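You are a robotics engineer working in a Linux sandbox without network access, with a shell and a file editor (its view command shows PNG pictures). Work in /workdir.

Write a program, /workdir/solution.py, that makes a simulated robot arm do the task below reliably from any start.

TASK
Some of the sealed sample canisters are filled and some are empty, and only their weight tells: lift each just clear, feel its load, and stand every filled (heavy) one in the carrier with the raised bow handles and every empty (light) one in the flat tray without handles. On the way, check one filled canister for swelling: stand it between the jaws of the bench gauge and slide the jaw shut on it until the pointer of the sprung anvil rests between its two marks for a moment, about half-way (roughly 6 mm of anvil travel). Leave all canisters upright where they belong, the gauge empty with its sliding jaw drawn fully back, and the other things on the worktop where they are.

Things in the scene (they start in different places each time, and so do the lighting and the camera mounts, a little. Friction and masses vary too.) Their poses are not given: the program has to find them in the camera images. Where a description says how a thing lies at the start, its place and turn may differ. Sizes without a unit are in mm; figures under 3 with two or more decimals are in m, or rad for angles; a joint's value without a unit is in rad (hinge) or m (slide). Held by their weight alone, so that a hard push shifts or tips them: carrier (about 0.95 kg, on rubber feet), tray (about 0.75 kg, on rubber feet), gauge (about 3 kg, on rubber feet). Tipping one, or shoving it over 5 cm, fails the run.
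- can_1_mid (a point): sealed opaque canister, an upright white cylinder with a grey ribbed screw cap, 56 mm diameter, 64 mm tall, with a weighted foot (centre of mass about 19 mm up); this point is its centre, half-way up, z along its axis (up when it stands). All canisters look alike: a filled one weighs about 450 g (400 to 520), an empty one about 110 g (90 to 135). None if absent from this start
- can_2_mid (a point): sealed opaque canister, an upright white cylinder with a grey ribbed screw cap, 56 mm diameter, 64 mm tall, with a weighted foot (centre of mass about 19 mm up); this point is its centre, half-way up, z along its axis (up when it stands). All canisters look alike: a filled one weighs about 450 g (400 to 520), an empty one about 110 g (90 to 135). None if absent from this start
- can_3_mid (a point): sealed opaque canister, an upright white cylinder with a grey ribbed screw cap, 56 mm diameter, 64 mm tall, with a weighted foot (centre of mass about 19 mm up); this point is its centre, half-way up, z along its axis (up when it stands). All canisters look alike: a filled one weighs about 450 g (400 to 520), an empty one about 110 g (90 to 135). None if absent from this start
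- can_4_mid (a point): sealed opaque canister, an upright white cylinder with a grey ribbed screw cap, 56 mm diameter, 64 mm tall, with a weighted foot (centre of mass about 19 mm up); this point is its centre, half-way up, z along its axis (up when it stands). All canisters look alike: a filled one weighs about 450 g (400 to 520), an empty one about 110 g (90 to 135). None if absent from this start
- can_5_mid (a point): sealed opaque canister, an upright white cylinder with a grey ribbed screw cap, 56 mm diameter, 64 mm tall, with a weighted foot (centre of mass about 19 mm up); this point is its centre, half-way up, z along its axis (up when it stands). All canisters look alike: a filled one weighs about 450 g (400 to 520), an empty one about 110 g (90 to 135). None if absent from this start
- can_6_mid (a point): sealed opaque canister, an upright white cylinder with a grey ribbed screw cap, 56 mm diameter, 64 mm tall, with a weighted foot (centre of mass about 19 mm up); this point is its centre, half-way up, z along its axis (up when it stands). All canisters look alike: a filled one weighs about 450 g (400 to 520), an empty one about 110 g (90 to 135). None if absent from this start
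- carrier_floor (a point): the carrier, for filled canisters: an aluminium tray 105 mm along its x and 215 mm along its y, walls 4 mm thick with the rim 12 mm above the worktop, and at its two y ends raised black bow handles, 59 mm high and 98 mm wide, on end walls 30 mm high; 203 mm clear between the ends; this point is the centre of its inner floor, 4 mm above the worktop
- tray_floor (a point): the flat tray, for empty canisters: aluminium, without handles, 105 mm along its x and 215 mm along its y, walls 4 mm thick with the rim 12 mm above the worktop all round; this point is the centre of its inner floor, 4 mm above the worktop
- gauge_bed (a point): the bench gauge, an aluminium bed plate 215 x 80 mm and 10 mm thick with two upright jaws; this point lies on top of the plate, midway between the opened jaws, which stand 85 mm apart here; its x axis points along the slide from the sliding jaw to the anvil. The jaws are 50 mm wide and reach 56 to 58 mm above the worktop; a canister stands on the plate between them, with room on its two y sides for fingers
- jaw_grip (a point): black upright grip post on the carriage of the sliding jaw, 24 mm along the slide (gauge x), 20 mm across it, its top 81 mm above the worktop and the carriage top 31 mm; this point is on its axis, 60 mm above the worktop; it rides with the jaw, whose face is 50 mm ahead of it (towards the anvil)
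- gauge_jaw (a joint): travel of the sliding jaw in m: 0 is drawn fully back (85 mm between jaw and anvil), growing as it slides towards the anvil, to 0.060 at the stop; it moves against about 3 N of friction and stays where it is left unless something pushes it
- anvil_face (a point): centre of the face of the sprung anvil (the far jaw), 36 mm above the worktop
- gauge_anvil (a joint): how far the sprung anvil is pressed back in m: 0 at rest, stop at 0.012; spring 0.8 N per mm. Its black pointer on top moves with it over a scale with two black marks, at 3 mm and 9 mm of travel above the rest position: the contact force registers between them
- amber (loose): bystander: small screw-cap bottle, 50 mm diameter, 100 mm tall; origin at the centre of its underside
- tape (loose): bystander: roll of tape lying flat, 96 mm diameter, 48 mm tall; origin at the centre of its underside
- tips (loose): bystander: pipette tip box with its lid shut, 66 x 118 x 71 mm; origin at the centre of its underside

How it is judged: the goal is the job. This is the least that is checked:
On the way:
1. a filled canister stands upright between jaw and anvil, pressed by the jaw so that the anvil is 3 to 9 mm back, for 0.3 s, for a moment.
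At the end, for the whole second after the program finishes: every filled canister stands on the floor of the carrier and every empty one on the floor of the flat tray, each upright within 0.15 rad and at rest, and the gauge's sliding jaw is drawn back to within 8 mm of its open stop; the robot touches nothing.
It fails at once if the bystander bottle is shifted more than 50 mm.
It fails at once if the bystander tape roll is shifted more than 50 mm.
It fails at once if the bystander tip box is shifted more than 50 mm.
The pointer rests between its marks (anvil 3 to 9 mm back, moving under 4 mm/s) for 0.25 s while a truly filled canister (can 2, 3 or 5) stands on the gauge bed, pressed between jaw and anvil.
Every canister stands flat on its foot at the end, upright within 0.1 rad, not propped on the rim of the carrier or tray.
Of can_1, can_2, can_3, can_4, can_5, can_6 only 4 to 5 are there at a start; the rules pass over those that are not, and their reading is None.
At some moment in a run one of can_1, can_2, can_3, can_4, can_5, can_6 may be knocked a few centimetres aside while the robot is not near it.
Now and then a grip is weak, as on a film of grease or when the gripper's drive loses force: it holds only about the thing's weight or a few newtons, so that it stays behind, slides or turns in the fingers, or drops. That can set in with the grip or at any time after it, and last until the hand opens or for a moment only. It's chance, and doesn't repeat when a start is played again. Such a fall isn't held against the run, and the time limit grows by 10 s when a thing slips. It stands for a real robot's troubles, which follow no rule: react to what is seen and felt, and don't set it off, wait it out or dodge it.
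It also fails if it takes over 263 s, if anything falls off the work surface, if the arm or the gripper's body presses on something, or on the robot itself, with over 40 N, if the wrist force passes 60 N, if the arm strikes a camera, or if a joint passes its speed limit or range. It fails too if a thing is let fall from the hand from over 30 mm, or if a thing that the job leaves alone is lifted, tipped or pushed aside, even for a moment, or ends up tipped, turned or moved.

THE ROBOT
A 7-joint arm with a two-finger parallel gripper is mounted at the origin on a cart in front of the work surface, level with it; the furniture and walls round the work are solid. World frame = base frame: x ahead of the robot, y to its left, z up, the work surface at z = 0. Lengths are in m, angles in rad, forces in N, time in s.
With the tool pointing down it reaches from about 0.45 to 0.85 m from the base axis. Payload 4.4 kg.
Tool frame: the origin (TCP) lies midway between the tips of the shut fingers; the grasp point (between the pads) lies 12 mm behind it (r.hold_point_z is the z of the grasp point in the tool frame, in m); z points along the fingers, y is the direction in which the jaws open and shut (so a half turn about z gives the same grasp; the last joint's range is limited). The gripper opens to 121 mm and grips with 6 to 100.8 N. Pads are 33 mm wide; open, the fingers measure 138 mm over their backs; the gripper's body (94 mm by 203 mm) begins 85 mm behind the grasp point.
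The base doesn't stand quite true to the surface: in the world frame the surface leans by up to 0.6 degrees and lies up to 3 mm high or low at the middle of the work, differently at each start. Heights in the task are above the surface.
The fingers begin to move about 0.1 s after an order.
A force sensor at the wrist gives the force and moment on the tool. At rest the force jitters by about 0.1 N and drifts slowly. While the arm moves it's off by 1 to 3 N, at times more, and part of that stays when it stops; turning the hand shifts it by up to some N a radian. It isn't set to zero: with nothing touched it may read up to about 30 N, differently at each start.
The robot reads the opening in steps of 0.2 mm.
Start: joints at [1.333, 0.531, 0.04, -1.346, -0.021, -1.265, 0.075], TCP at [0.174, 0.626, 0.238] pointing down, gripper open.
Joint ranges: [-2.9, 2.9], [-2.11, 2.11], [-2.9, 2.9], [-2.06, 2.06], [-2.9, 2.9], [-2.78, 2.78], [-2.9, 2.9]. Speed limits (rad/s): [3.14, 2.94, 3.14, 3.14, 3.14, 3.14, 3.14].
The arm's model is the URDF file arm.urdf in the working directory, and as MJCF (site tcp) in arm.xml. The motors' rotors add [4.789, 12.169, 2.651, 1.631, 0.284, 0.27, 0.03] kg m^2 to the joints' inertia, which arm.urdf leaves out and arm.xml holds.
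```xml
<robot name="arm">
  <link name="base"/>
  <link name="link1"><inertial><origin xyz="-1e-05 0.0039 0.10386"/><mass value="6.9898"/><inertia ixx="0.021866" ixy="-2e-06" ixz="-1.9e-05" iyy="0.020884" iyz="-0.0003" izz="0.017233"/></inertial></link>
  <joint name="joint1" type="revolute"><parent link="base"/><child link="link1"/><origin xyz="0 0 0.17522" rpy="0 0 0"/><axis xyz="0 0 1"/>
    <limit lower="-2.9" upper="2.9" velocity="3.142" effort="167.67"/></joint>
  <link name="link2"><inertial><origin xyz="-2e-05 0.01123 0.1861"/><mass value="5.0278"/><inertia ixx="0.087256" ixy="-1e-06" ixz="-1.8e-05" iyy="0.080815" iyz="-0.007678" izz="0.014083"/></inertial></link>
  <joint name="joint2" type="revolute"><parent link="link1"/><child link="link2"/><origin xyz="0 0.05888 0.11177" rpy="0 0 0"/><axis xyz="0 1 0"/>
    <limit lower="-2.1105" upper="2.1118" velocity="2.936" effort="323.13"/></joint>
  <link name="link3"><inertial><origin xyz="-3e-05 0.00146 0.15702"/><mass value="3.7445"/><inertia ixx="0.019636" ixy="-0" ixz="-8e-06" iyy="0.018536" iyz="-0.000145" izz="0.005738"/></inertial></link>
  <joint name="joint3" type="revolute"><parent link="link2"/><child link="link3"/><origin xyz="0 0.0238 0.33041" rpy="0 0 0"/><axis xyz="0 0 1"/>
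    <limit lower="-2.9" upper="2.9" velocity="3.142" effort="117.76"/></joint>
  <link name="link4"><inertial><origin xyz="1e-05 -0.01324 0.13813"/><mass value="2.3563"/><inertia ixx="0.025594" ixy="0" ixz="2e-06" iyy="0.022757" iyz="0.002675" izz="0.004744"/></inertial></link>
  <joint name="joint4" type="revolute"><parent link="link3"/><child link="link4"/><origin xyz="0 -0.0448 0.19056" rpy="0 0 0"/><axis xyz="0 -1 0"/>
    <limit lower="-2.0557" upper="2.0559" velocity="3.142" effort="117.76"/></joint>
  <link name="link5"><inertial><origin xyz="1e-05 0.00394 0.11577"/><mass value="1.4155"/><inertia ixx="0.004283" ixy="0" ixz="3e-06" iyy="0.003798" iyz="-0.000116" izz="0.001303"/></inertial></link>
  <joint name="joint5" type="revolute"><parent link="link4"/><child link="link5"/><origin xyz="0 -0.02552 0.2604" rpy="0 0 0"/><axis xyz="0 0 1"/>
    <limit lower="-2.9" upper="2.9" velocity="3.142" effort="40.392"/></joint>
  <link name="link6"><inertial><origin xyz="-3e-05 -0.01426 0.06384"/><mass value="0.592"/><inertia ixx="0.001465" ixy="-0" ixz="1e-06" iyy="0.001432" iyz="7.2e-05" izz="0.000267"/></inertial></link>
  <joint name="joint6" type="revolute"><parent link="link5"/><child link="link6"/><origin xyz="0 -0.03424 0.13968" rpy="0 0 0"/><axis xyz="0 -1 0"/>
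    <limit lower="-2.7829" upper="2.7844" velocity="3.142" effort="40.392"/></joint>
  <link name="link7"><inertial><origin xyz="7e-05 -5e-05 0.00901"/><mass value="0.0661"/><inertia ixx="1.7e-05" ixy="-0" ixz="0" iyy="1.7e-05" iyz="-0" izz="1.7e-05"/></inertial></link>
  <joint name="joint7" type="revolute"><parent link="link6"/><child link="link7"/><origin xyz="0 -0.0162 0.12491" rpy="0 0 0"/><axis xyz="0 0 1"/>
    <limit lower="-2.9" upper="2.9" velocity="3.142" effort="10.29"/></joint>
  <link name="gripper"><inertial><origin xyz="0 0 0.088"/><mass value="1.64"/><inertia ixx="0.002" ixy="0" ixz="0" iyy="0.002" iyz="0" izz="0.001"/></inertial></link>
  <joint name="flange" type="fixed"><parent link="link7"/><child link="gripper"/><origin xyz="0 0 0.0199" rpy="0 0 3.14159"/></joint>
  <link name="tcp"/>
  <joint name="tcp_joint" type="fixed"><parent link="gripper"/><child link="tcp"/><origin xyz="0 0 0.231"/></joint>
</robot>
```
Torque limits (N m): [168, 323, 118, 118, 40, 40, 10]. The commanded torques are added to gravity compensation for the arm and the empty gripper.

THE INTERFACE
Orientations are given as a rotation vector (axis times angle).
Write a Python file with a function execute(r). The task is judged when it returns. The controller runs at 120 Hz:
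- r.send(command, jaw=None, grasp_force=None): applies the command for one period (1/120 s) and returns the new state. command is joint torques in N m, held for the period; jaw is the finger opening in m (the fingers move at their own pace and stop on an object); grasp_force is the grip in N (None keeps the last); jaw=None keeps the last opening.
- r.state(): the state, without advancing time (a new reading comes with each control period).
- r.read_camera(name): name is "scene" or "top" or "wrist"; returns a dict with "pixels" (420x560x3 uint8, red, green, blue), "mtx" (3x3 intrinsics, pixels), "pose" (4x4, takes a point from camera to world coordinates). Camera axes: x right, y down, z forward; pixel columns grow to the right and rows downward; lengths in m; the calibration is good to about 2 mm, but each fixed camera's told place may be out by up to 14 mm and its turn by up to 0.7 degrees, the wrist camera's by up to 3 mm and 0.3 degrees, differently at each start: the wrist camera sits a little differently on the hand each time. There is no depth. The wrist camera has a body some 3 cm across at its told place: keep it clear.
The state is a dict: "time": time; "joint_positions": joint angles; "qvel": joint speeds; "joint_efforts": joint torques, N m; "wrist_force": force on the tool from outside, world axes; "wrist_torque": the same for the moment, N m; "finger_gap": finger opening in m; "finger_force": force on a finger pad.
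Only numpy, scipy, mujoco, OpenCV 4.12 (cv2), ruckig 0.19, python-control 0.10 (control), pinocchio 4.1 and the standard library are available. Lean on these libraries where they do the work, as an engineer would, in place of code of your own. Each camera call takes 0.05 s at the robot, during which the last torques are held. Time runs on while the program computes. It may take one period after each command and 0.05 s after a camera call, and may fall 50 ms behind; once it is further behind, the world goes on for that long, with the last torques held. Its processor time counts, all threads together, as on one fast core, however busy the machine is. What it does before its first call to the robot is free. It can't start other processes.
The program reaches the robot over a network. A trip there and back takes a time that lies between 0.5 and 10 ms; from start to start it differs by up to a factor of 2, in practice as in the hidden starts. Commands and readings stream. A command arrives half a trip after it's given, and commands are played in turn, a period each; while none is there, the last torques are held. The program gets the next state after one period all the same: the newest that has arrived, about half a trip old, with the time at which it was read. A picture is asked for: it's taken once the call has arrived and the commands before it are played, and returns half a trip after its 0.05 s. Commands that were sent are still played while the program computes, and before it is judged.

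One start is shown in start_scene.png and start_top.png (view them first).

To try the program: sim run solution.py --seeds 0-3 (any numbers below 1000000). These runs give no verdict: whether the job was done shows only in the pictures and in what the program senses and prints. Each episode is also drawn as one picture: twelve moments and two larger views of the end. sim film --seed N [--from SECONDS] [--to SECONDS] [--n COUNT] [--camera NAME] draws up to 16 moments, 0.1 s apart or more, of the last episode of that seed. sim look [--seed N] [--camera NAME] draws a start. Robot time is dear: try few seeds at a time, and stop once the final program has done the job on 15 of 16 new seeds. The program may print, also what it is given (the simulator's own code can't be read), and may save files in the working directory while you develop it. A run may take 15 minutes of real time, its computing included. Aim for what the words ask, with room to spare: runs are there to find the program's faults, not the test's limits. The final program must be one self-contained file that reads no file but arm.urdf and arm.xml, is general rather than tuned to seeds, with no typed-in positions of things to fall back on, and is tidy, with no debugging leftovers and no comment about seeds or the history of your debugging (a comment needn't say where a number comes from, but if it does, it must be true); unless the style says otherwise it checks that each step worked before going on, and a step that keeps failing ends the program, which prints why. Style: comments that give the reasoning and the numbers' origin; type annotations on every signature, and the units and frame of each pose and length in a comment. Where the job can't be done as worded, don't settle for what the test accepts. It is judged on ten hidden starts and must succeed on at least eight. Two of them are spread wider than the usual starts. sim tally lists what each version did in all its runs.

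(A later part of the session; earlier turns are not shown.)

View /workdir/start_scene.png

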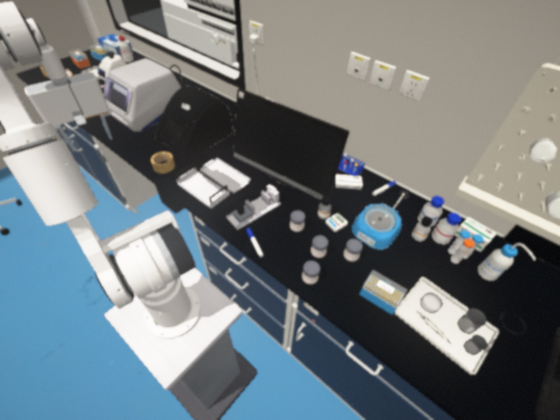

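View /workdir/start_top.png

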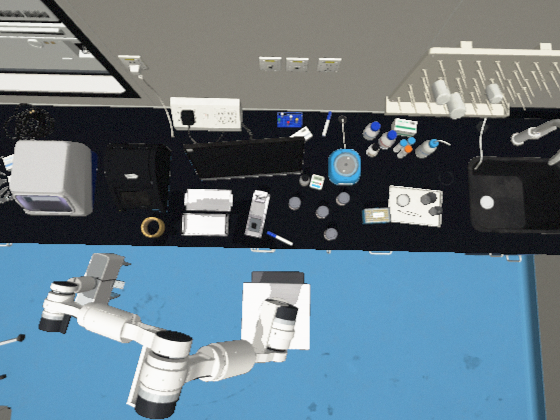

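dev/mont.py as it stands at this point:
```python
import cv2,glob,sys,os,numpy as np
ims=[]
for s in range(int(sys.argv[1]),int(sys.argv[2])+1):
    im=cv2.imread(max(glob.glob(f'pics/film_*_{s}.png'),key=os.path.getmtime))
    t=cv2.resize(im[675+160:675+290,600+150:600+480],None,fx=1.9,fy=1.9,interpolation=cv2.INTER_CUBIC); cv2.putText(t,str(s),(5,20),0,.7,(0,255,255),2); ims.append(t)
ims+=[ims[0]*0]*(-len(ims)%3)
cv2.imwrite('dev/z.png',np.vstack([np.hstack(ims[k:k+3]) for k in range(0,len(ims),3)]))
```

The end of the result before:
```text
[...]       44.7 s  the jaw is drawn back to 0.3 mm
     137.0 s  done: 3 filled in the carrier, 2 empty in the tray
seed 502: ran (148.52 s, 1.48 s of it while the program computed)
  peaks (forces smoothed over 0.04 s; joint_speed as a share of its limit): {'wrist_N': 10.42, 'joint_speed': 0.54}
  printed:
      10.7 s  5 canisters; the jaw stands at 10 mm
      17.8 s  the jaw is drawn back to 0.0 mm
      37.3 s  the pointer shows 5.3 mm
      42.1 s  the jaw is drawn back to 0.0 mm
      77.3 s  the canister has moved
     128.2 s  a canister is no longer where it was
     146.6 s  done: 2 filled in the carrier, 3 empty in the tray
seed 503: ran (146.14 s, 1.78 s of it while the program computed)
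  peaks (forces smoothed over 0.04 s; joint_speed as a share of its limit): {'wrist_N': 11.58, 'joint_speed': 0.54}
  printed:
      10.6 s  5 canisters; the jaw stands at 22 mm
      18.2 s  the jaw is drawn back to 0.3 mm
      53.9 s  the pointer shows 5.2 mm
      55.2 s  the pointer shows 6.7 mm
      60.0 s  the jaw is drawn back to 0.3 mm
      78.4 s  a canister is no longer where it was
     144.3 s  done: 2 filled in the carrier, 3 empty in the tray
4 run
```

```bash
cd /workdir && sim run solution.py --seeds 504-507 2>&1 | grep -v "drawn, pic"; sim film --seed 502 --from 118 --to 134 --n 12 --camera wrist
```

```text
seed 504: ran (141.5 s, 1.54 s of it while the program computed)
  peaks (forces smoothed over 0.04 s; joint_speed as a share of its limit): {'wrist_N': 18.36, 'joint_speed': 0.54}
  printed:
      10.8 s  4 canisters; the jaw stands at 13 mm
      17.9 s  the jaw is drawn back to -0.2 mm
      24.8 s  filled canister, 4.4 N
      38.0 s  the pointer shows 5.6 mm
      42.8 s  the jaw is drawn back to -0.2 mm
      51.1 s  the load is unclear: 1.0 N, then 4.4 N
      73.2 s  filled canister, 4.4 N
      88.8 s  empty canister, 1.1 N
     105.2 s  empty canister, 1.1 N
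     121.8 s  filled canister, 5.0 N
     139.6 s  done: 2 filled in the carrier, 2 empty in the tray
seed 505: ran (130.62 s, 1.62 s of it while the program computed)
  peaks (forces smoothed over 0.04 s; joint_speed as a share of its limit): {'wrist_N': 10.63, 'joint_speed': 0.54}
  printed:
      10.6 s  4 canisters; the jaw stands at 50 mm
      18.8 s  the jaw is drawn back to -0.2 mm
      25.3 s  filled canister, 4.3 N
      38.1 s  the pointer shows 5.6 mm
      42.9 s  the jaw is drawn back to -0.2 mm
      51.2 s  filled canister, 4.4 N
      61.2 s  a canister is no longer where it was
      77.7 s  empty canister, 1.3 N
      93.8 s  empty canister, 1.4 N
     110.7 s  filled canister, 4.1 N
     128.7 s  done: 2 filled in the carrier, 2 empty in the tray
seed 506: ran (152.64 s, 1.45 s of it while the program computed)
  peaks (forces smoothed over 0.04 s; joint_speed as a share of its limit): {'wrist_N': 10.92, 'joint_speed': 0.54}
  printed:
      10.8 s  4 canisters; the jaw stands at 36 mm
      18.5 s  the jaw is drawn back to 0.3 mm
      25.2 s  empty canister, 1.4 N
      41.1 s  the canister slipped out as it was lifted
      57.6 s  empty canister, 1.1 N
      72.0 s  empty canister, 1.1 N
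      88.7 s  filled canister, 4.1 N
     102.9 s  the pointer shows 5.2 mm
     104.1 s  the pointer shows 6.7 mm
     108.9 s  the jaw is drawn back to 0.3 mm
     117.2 s  filled canister, 4.2 N
     132.9 s  filled canister, 5.1 N
     150.8 s  done: 2 filled in the carrier, 2 empty in the tray
seed 507: ran (145.77 s, 1.11 s of it while the program computed)
  peaks (forces smoothed over 0.04 s; joint_speed as a share of its limit): {'wrist_N': 11.67, 'joint_speed': 0.54}
  printed:
      10.3 s  5 canisters; the jaw stands at 23 mm
      17.7 s  the jaw is drawn back to 0.0 mm
      24.5 s  filled canister, 4.3 N
      37.5 s  the pointer shows 5.3 mm
      42.2 s  the jaw is drawn back to 0.0 mm
      50.6 s  filled canister, 4.5 N
      65.8 s  empty canister, 1.1 N
      81.8 s  empty canister, 1.0 N
      98.0 s  empty canister, 1.0 N
     112.7 s  filled canister, 4.4 N
     126.8 s  filled canister, 4.6 N
     143.8 s  done: 2 filled in the carrier, 3 empty in the tray
4 run
picture: /workdir/pics/part_5_502.png
```

View /workdir/pics/part_5_502.png

```bash
cd /workdir && sim run solution.py --seeds 508-511 2>&1 | grep -v "drawn, pic"
```

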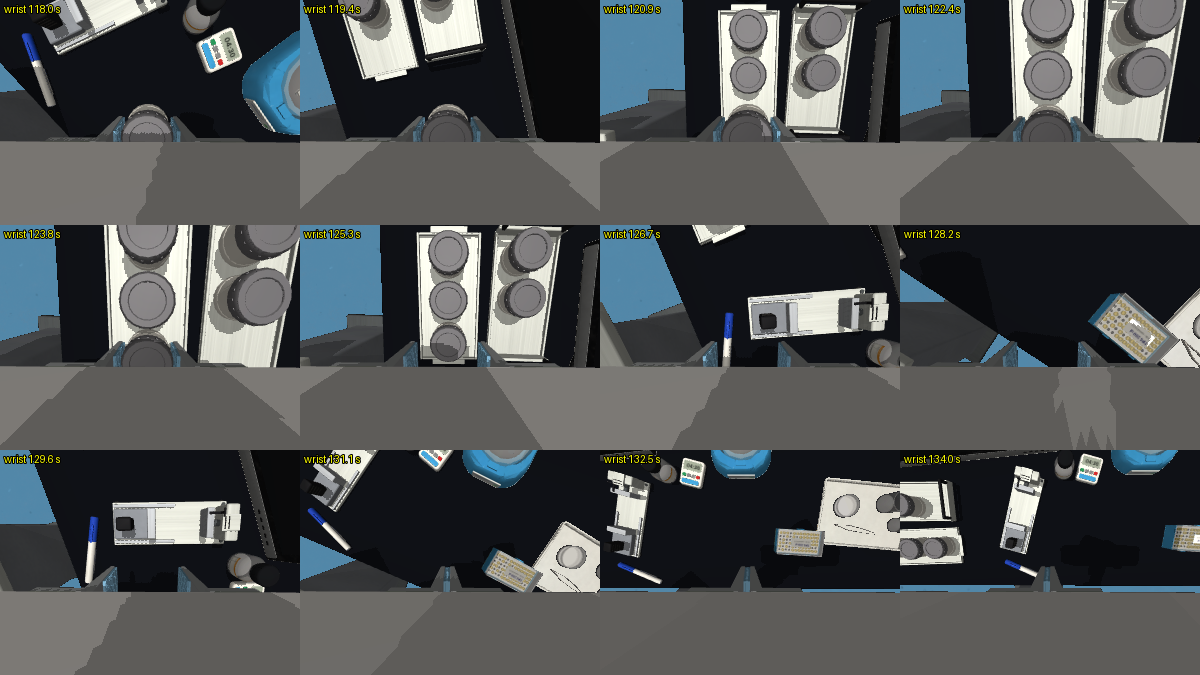

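```text
seed 508: ran (134.02 s, 1.24 s of it while the program computed)
  peaks (forces smoothed over 0.04 s; joint_speed as a share of its limit): {'wrist_N': 14.1, 'joint_speed': 0.54}
  printed:
      10.7 s  5 canisters; the jaw stands at 7 mm
      18.0 s  the jaw is drawn back to -0.2 mm
      24.6 s  filled canister, 4.6 N
      37.4 s  the pointer shows 5.9 mm
      42.2 s  the jaw is drawn back to -0.2 mm
      50.6 s  filled canister, 5.0 N
      66.4 s  empty canister, 1.1 N
      81.7 s  filled canister, 4.6 N
      98.1 s  filled canister, 4.5 N
     114.4 s  empty canister, 1.3 N
     132.0 s  done: 3 filled in the carrier, 2 empty in the tray
seed 509: ran (139.07 s, 1.18 s of it while the program computed)
  peaks (forces smoothed over 0.04 s; joint_speed as a share of its limit): {'wrist_N': 10.91, 'joint_speed': 0.54}
  printed:
      10.7 s  5 canisters; the jaw stands at 29 mm
      18.4 s  the jaw is drawn back to 0.3 mm
      25.1 s  filled canister, 4.7 N
      38.2 s  the pointer shows 5.1 mm
      39.4 s  the pointer shows 6.8 mm
      44.2 s  the jaw is drawn back to 0.0 mm
      52.5 s  filled canister, 4.8 N
      67.7 s  filled canister, 4.7 N
      83.6 s  empty canister, 1.3 N
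     101.0 s  empty canister, 1.6 N
     119.2 s  filled canister, 4.2 N
     137.1 s  done: 3 filled in the carrier, 2 empty in the tray
seed 510: ran (144.31 s, 1.59 s of it while the program computed)
  peaks (forces smoothed over 0.04 s; joint_speed as a share of its limit): {'wrist_N': 17.22, 'joint_speed': 0.54}
  printed:
      10.5 s  5 canisters; the jaw stands at 25 mm
      18.0 s  the jaw is drawn back to 0.0 mm
      25.0 s  filled canister, 4.2 N
      38.2 s  the pointer shows 5.3 mm
      43.0 s  the jaw is drawn back to 0.0 mm
      51.3 s  filled canister, 4.2 N
      66.5 s  empty canister, 1.3 N
      76.2 s  a canister is no longer where it was
      92.9 s  empty canister, 1.1 N
     108.1 s  empty canister, 1.2 N
     124.6 s  filled canister, 4.6 N
     142.4 s  done: 2 filled in the carrier, 3 empty in the tray
seed 511: ran (131.52 s, 1.19 s of it while the program computed)
  peaks (forces smoothed over 0.04 s; joint_speed as a share of its limit): {'wrist_N': 10.43, 'joint_speed': 0.54}
  printed:
      10.3 s  5 canisters; the jaw stands at 20 mm
      17.4 s  the jaw is drawn back to 0.0 mm
      24.1 s  empty canister, 1.5 N
      38.3 s  empty canister, 1.4 N
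      53.8 s  filled canister, 4.1 N
      67.7 s  the pointer shows 4.9 mm
      69.0 s  the pointer shows 6.9 mm
      73.8 s  the jaw is drawn back to 0.0 mm
      82.1 s  filled canister, 4.1 N
      97.0 s  filled canister, 4.4 N
     113.1 s  filled canister, 4.8 N
     129.5 s  done: 3 filled in the carrier, 2 empty in the tray
4 run
```

```bash
cd /workdir && sim run solution.py --seeds 512-515 2>&1 | grep -v "drawn, pic"; python dev/mont.py 500 515; sim tally; md5sum solution.py
```

View /workdir/dev/z.png

```text
seed 512: ran (150.67 s, 1.07 s of it while the program computed)
  peaks (forces smoothed over 0.04 s; joint_speed as a share of its limit): {'wrist_N': 11.27, 'joint_speed': 0.54}
  printed:
      10.3 s  5 canisters; the jaw stands at 31 mm
      17.9 s  the jaw is drawn back to -0.2 mm
      24.3 s  filled canister, 5.1 N
      37.7 s  the pointer shows 5.1 mm
      38.9 s  the pointer shows 6.9 mm
      43.7 s  the jaw is drawn back to -0.2 mm
      52.0 s  filled canister, 5.3 N
      66.8 s  filled canister, 5.1 N
      84.4 s  filled canister, 4.8 N
      99.8 s  empty canister, 1.2 N
     115.8 s  filled canister, 4.7 N
     131.8 s  empty canister, 1.4 N
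     148.9 s  done: 3 filled in the carrier, 2 empty in the tray
seed 513: ran (138.37 s, 1.38 s of it while the program computed)
  peaks (forces smoothed over 0.04 s; joint_speed as a share of its limit): {'wrist_N': 10.11, 'joint_speed': 0.54}
  printed:
      10.9 s  5 canisters; the jaw stands at 41 mm
      19.1 s  the jaw is drawn back to -0.5 mm
      25.7 s  filled canister, 4.6 N
      38.8 s  the pointer shows 5.6 mm
      43.6 s  the jaw is drawn back to -0.7 mm
      51.9 s  filled canister, 4.5 N
      68.0 s  empty canister, 1.3 N
      85.0 s  filled canister, 5.3 N
     102.1 s  empty canister, 1.2 N
     119.0 s  empty canister, 0.9 N
     136.4 s  done: 2 filled in the carrier, 3 empty in the tray
seed 514: ran (136.39 s, 1.29 s of it while the program computed)
  peaks (forces smoothed over 0.04 s; joint_speed as a share of its limit): {'wrist_N': 11.1, 'joint_speed': 0.54}
  printed:
      10.9 s  5 canisters; the jaw stands at 8 mm
      18.0 s  the jaw is drawn back to -0.5 mm
      24.7 s  filled canister, 5.1 N
      37.6 s  the pointer shows 6.0 mm
      42.4 s  the jaw is drawn back to -0.5 mm
      50.7 s  filled canister, 5.0 N
      66.0 s  empty canister, 1.4 N
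      82.8 s  empty canister, 1.1 N
      99.6 s  empty canister, 1.2 N
     116.6 s  filled canister, 4.7 N
     134.4 s  done: 2 filled in the carrier, 3 empty in the tray
seed 515: ran (149.61 s, 1.59 s of it while the program computed)
  peaks (forces smoothed over 0.04 s; joint_speed as a share of its limit): {'wrist_N': 11.13, 'joint_speed': 0.54}
  printed:
      10.6 s  5 canisters; the jaw stands at 21 mm
      17.8 s  the jaw is drawn back to 0.0 mm
      24.5 s  empty canister, 1.2 N
      39.7 s  the canister slipped out as it was lifted
      56.7 s  filled canister, 4.3 N
      69.9 s  the pointer shows 5.6 mm
      74.7 s  the jaw is drawn back to 0.3 mm
      83.0 s  filled canister, 4.4 N
      98.0 s  filled canister, 4.6 N
     114.1 s  filled canister, 4.3 N
     130.6 s  empty canister, 0.9 N
     147.7 s  done: 3 filled in the carrier, 2 empty in the tray
4 run
versions 1-14: 27 runs
version 15, dev/logged.py: 1 runs, on seeds 100; peak wrist force 25 N, highest fall 0 mm, largest shift of a thing to be left alone 0 mm
version 16, dev/logged.py: 1 runs, on seeds 100; peak wrist force 19 N, highest fall 0 mm, largest shift of a thing to be left alone 0 mm
version 17, solution.py: 8 runs, on seeds 200-207; peak wrist force 60 N, highest fall 2 mm, largest shift of a thing to be left alone 17 mm
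version 18, dev/s2.py: 1 runs, on seeds 206; peak wrist force 2 N, highest fall 0 mm, largest shift of a thing to be left alone 0 mm
version 19, dev/logged.py: 2 runs, on seeds 206,301; peak wrist force 12 N, highest fall 0 mm, largest shift of a thing to be left alone 17 mm
version 20, solution.py: 4 runs, on seeds 300-303; peak wrist force 12 N, highest fall 0 mm, largest shift of a thing to be left alone 0 mm
version 21, dev/logged.py: 1 runs, on seeds 301; peak wrist force 11 N, highest fall 0 mm, largest shift of a thing to be left alone 0 mm
version 22, solution.py: 16 runs, on seeds 400-415; peak wrist force 28 N, highest fall 15 mm, largest shift of a thing to be left alone 26 mm
version 23, dev/short.py: 1 runs, on seeds 415; peak wrist force 24 N, highest fall 12 mm, largest shift of a thing to be left alone 0 mm
version 24, dev/logged.py: 1 runs, on seeds 415; peak wrist force 27 N, highest fall 0 mm, largest shift of a thing to be left alone 0 mm
version 25, dev/inj2.py: 2 runs, on seeds 403,415; peak wrist force 12 N, highest fall 0 mm, largest shift of a thing to be left alone 0 mm
version 26, solution.py as it stands: 16 runs, on seeds 500-515; peak wrist force 18 N, highest fall 0 mm, largest shift of a thing to be left alone 0 mm
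e6cfcacfbd71c038228acea924e4ff5e  solution.py
```

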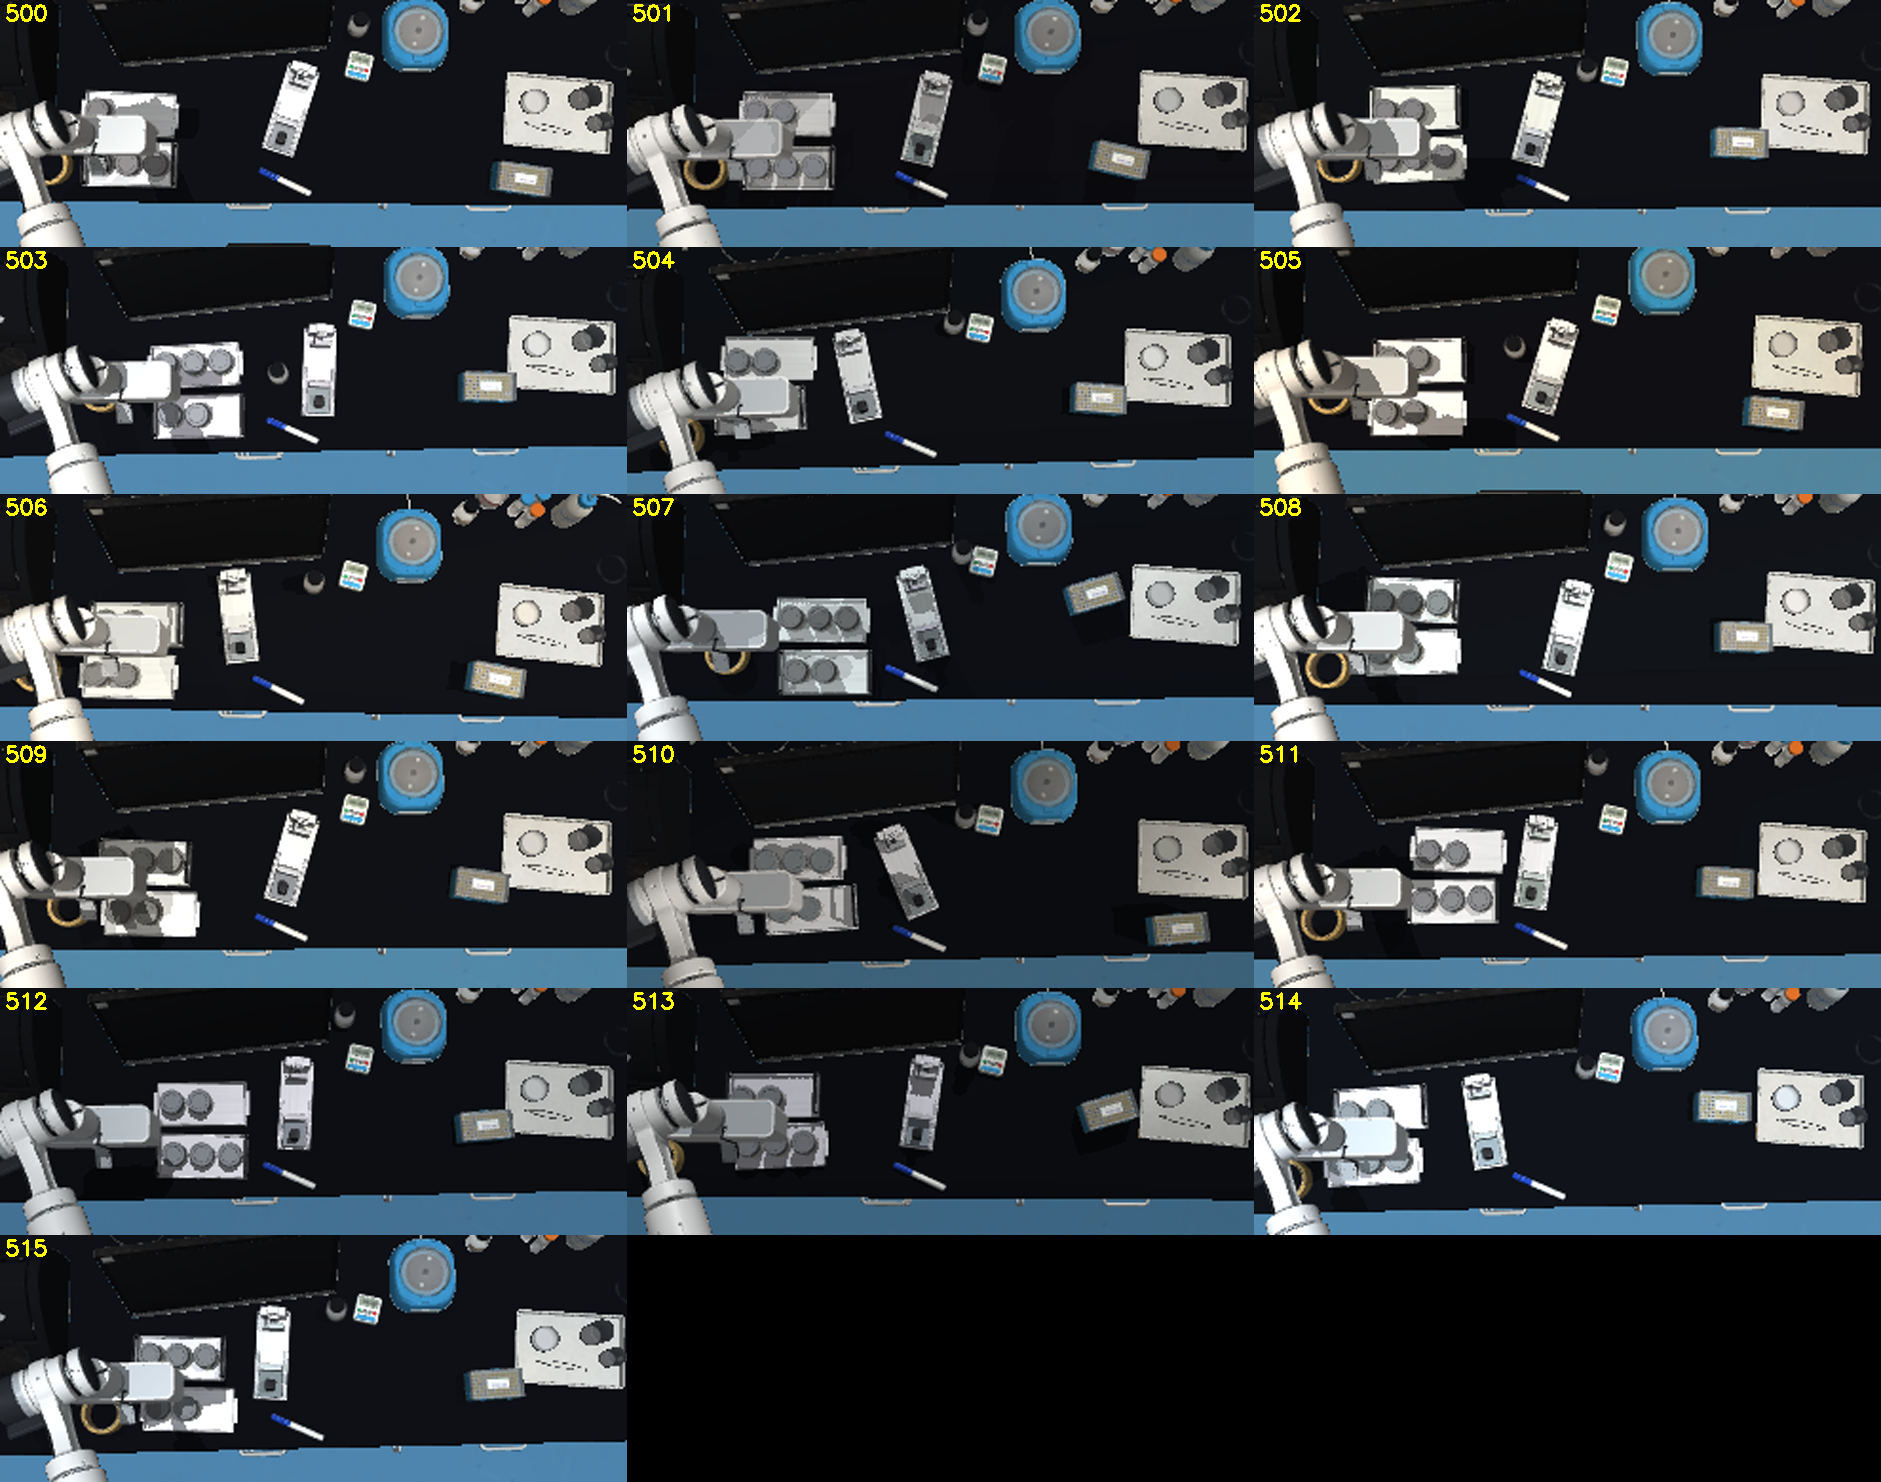

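```bash
cd /workdir && python - <<'EOF'
import cv2,glob,os,numpy as np
ims=[]
for s in range(400,416):
    im=cv2.imread(max(glob.glob(f'pics/film_*_{s}.png'),key=lambda f:-int(f.split('_')[1]))).astype(int)
    a=im[:225,:300]; b=im[450:675,900:1200]
    t=np.dstack([a.mean(2),a.mean(2),b.mean(2)])[70:200,80:280].astype(np.uint8)
    t=cv2.resize(t,None,fx=2.4,fy=2.4,interpolation=cv2.INTER_CUBIC); cv2.putText(t,str(s),(5,20),0,.7,(0,255,255),2); ims.append(t)
cv2.imwrite('dev/z.png',np.vstack([np.hstack(ims[k:k+4]) for k in range(0,16,4)]))
EOF
```

View /workdir/dev/z.png

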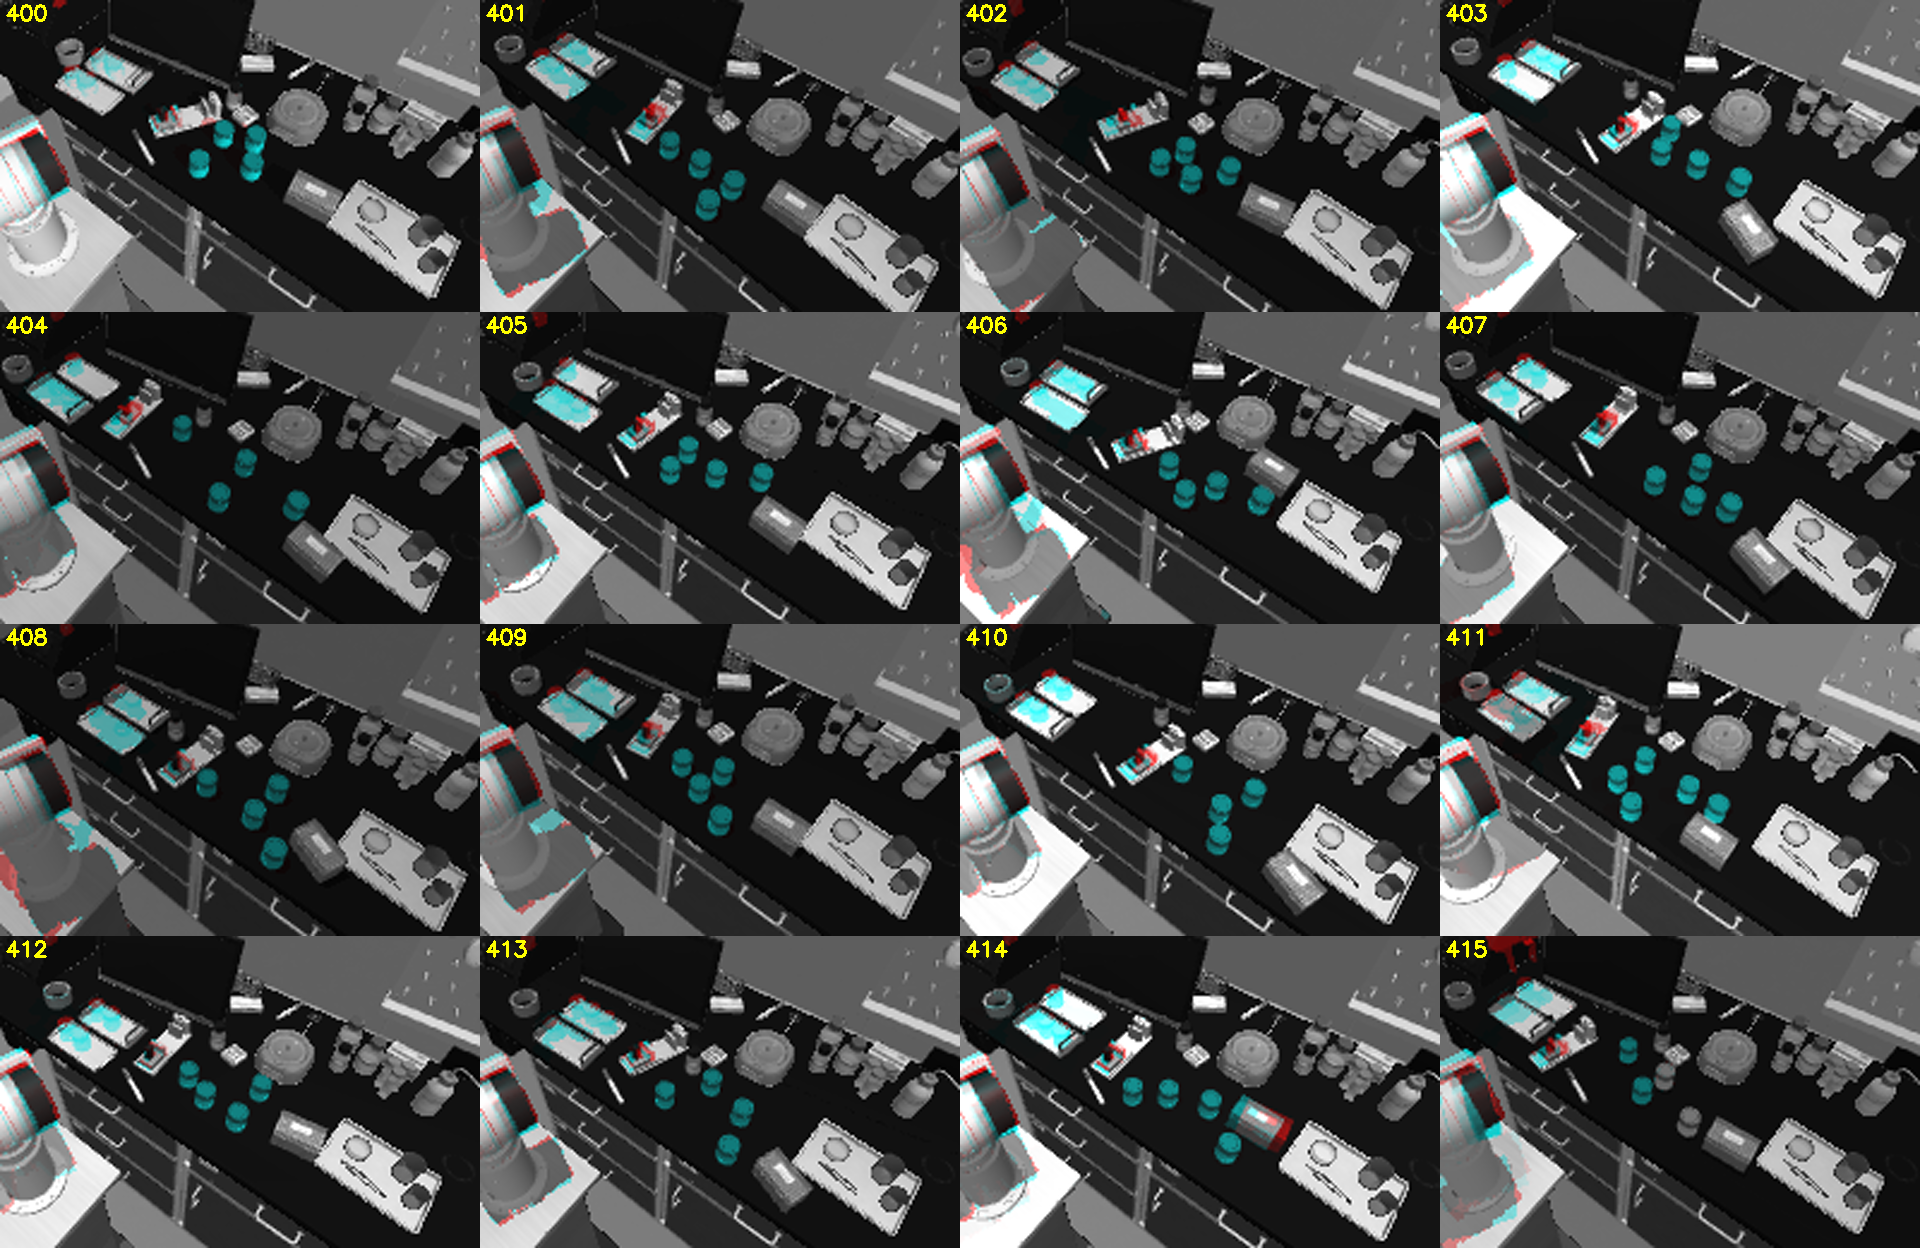

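```bash
cd /workdir && sim film --seed 414 --from 10 --to 85 --n 16 --camera top && cp $(ls -t pics/part_*_414.png | head -1) dev/z.png
```

View /workdir/dev/z.png

```text
picture: /workdir/pics/part_6_414.png
```

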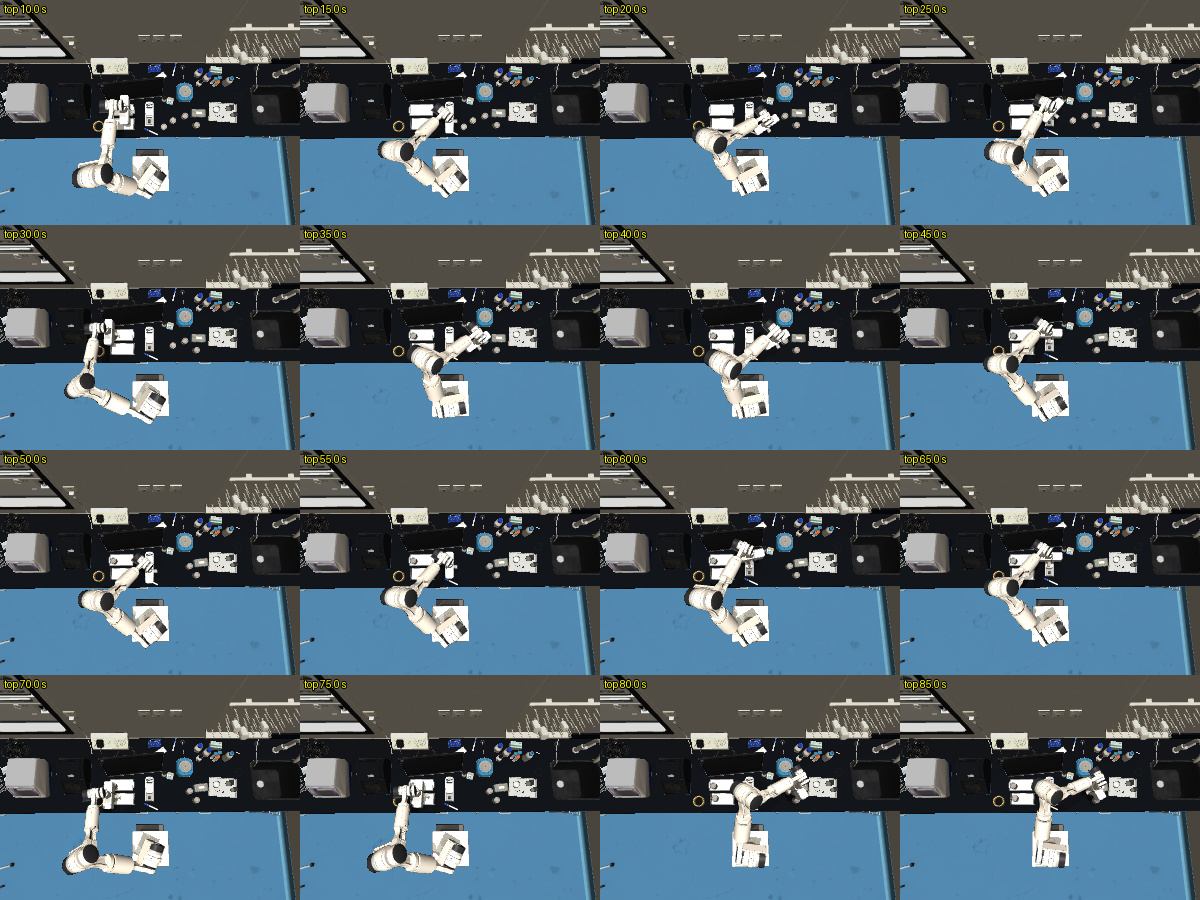

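```bash
cd /workdir && sim film --seed 414 --from 16 --to 34 --n 16 --camera scene && python - <<'EOF'
import cv2,glob,os,numpy as np
im=cv2.imread(max(glob.glob('pics/part_*_414.png'),key=os.path.getmtime))
T=[]
for r in range(4):
    row=[]
    for c in range(4):
        t=cv2.resize(im[225*r+60:225*r+180,300*c+90:300*c+260],None,fx=2.7,fy=2.7,interpolation=cv2.INTER_CUBIC); cv2.putText(t,'%.1f'%(16+1.2*(4*r+c)),(5,20),0,.7,(0,255,255),2); row.append(t)
    T.append(np.hstack(row))
cv2.imwrite('dev/z.png',np.vstack(T))
EOF
```

View /workdir/dev/z.png

```text
picture: /workdir/pics/part_7_414.png
```

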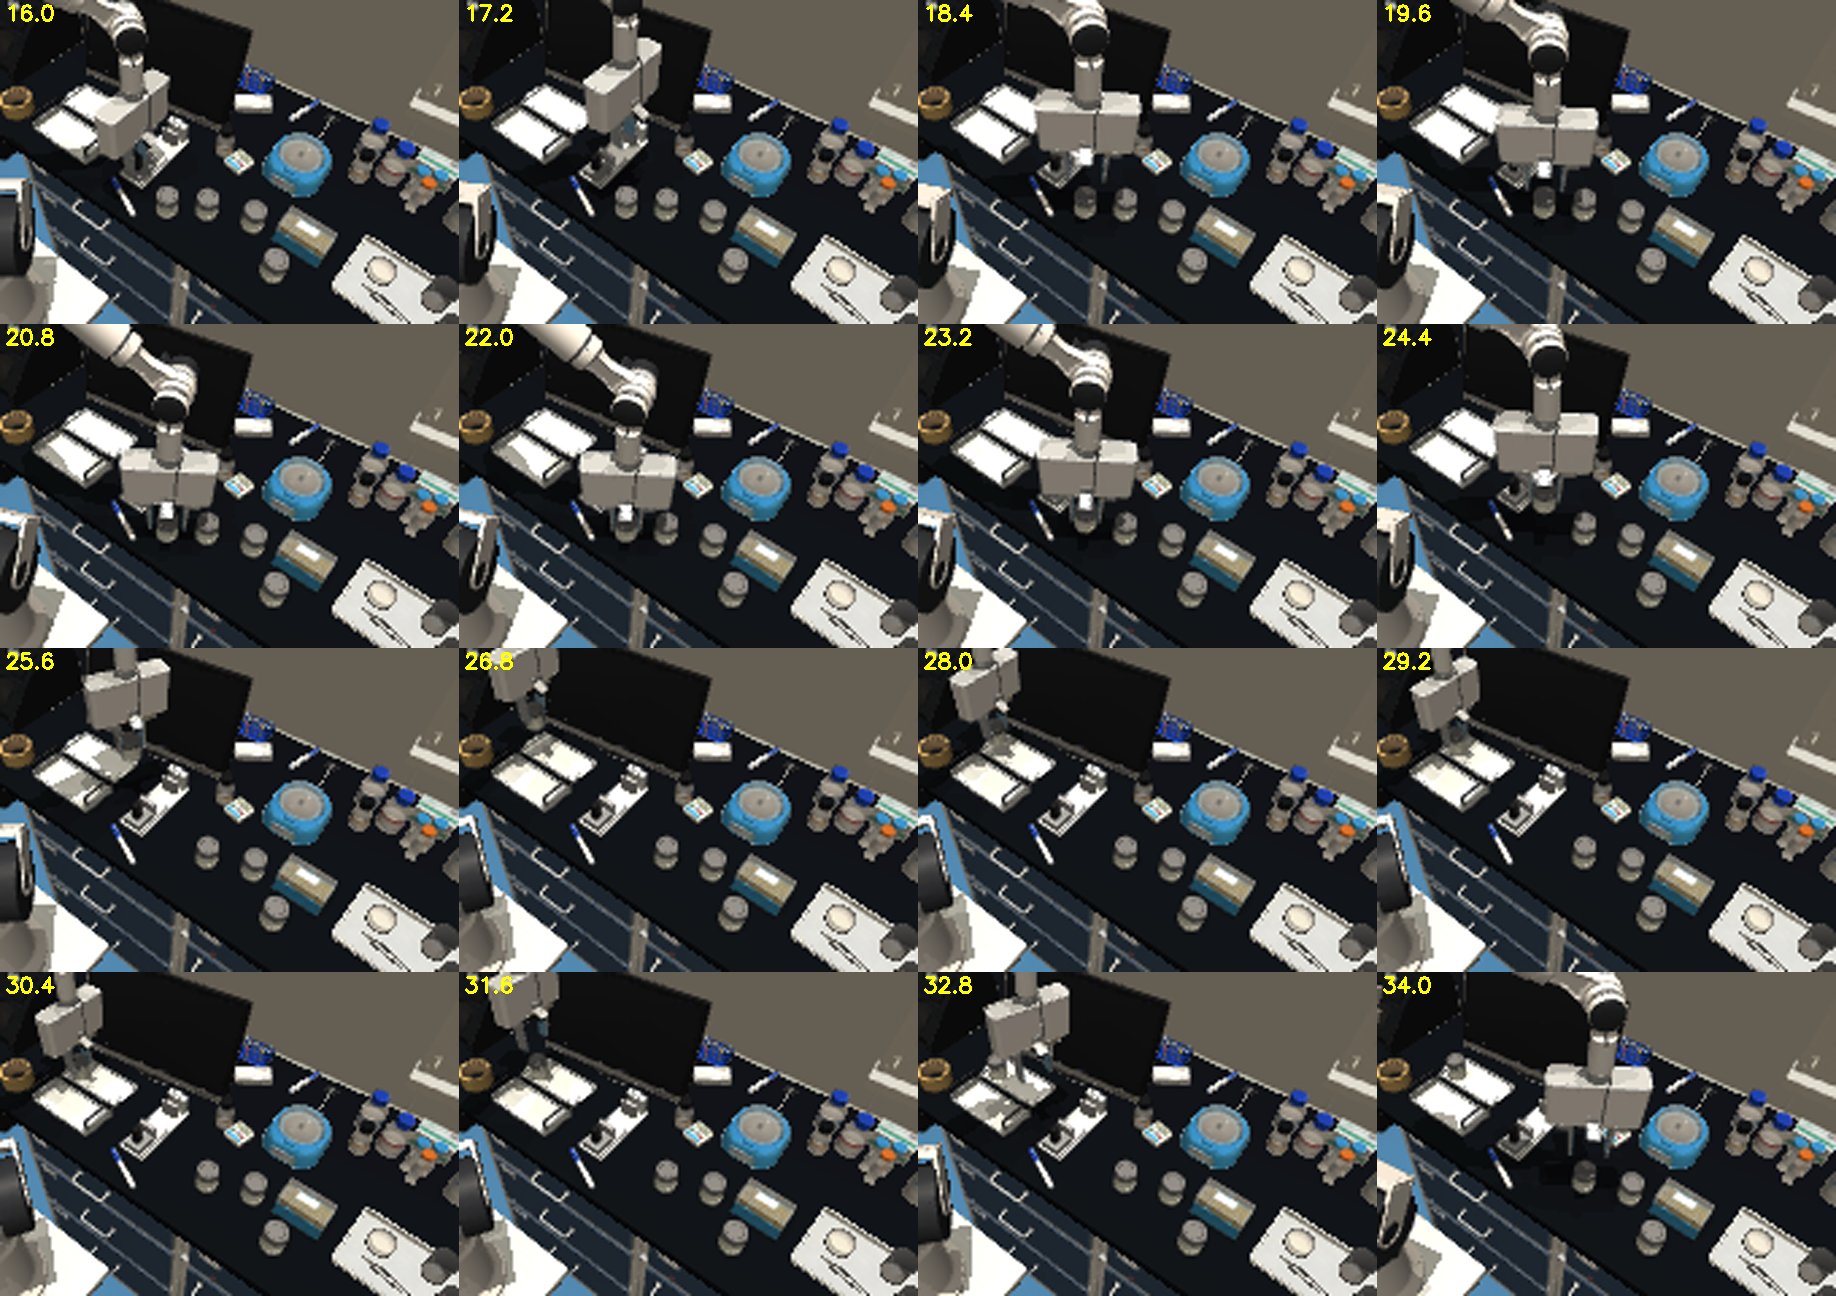

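```bash
cd /workdir && sim film --seed 414 --from 35 --to 95 --n 16 --camera scene && python - <<'EOF'
import cv2,glob,os,numpy as np
im=cv2.imread(max(glob.glob('pics/part_*_414.png'),key=os.path.getmtime))
T=[]
for r in range(4):
    row=[]
    for c in range(4):
        t=cv2.resize(im[225*r+60:225*r+180,300*c+90:300*c+260],None,fx=2.7,fy=2.7,interpolation=cv2.INTER_CUBIC); cv2.putText(t,'%.1f'%(35+4*(4*r+c)),(5,20),0,.7,(0,255,255),2); cv2.line(t,(337,200),(337,290),(0,0,255)); row.append(t)
    T.append(np.hstack(row))
cv2.imwrite('dev/z.png',np.vstack(T))
EOF
```

View /workdir/dev/z.png

```text
picture: /workdir/pics/part_8_414.png
```

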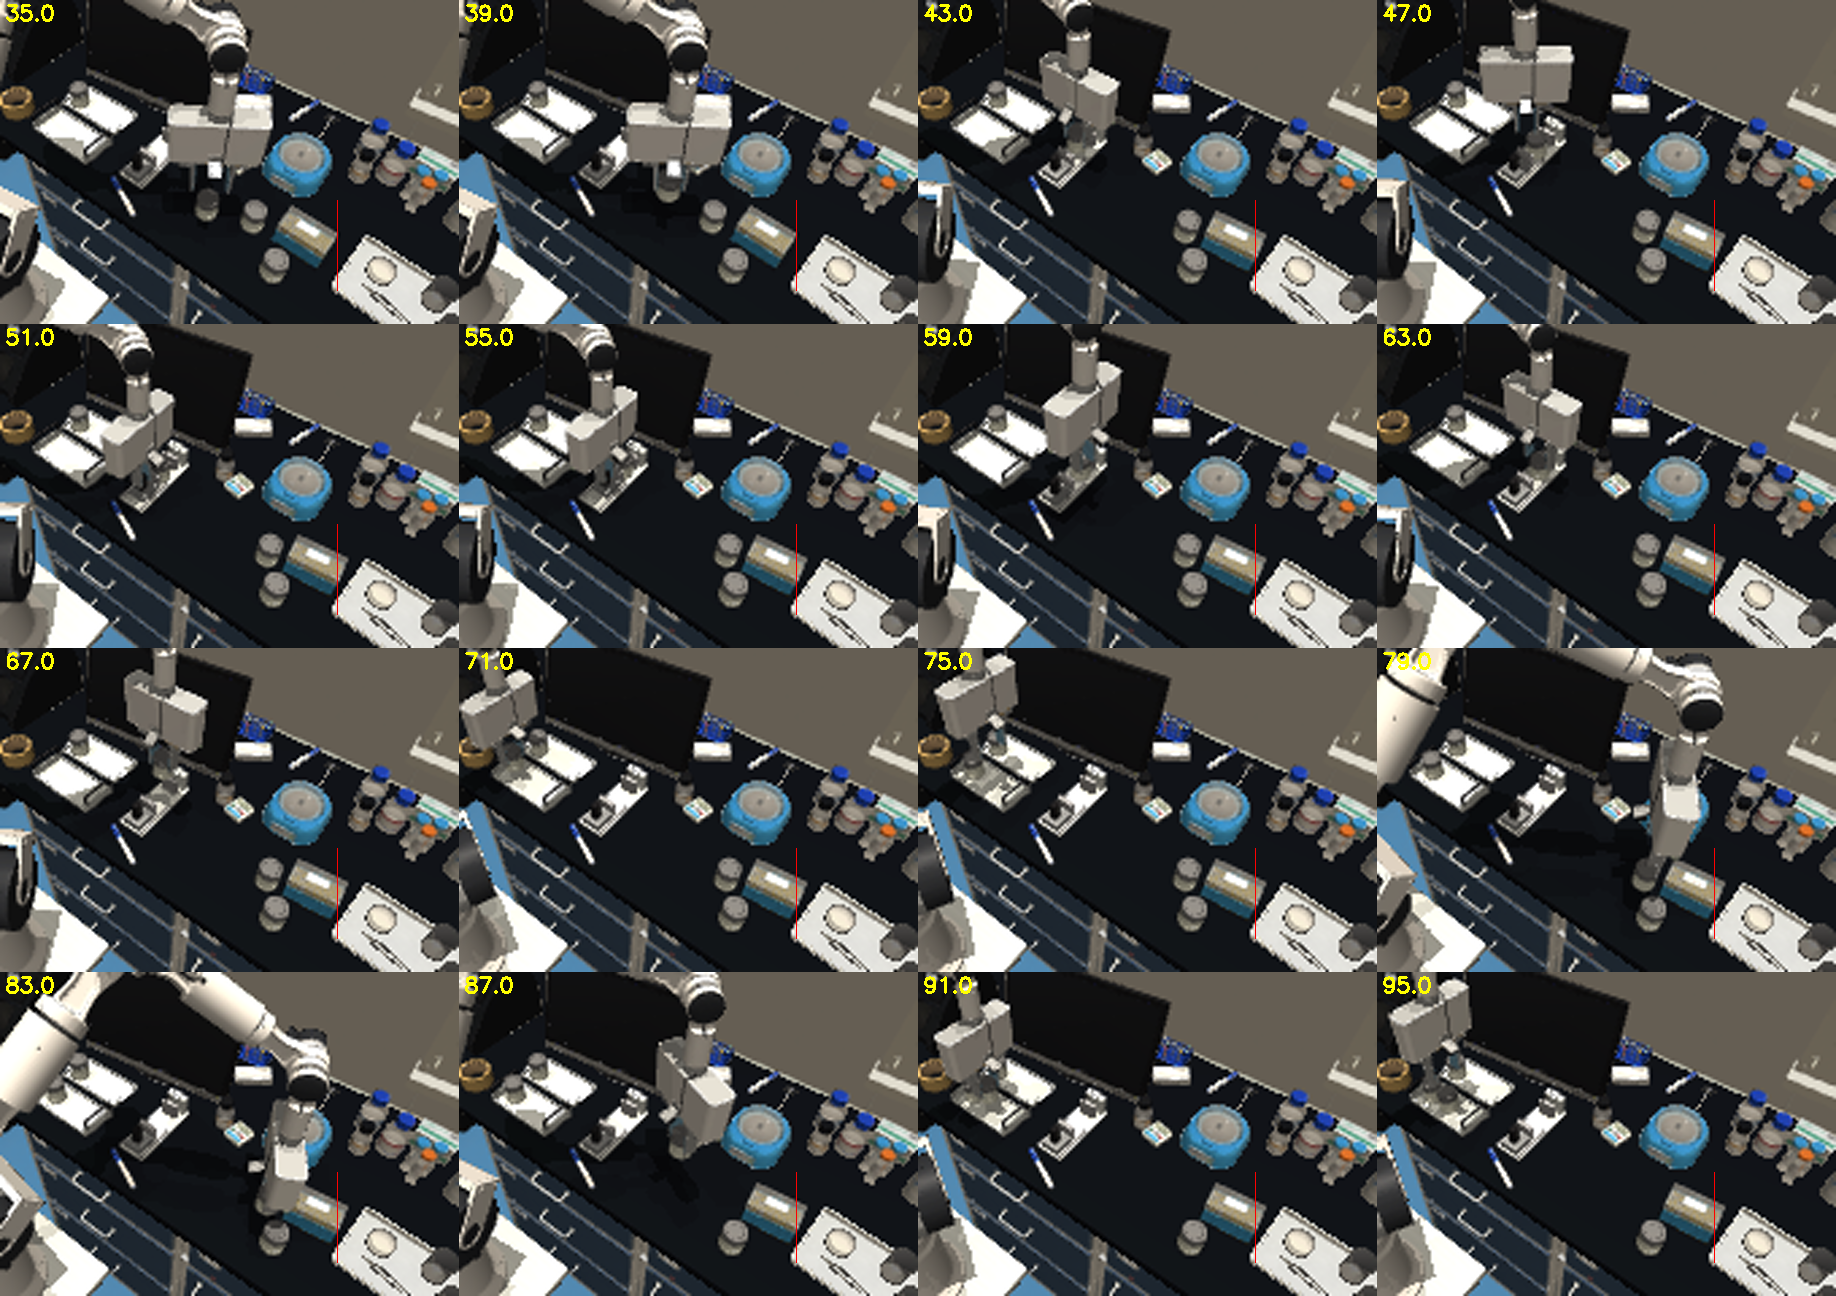

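```bash
cd /workdir && python - <<'EOF'
import ast,re
src=open('solution.py').read(); t=ast.parse(src)
print('unannotated:',[f.name for f in ast.walk(t) if isinstance(f,ast.FunctionDef) and (f.returns is None or any(a.annotation is None and a.arg!='self' for a in f.args.args))])
names=[n.name for n in ast.walk(t) if isinstance(n,(ast.FunctionDef,ast.ClassDef))]+re.findall(r'^([A-Z_]+)\b',src,re.M)
print('unused:',[n for n in set(names) if len(re.findall(r'\b'+n+r'\b',src))<2])
EOF
grep -n -i "seed\|debug\|pickle\|open(\|imwrite\|TODO" solution.py; grep -n "from_xml\|print(" solution.py; md5sum solution.py; wc -l solution.py
```

```text
unannotated: []
unused: ['execute']
79:        self.model = mujoco.MjModel.from_xml_path("arm.xml")
787:        print(f"{self.arm.state['time']:6.1f} s  {message}")
e6cfcacfbd71c038228acea924e4ff5e  solution.py
1425 solution.py
```

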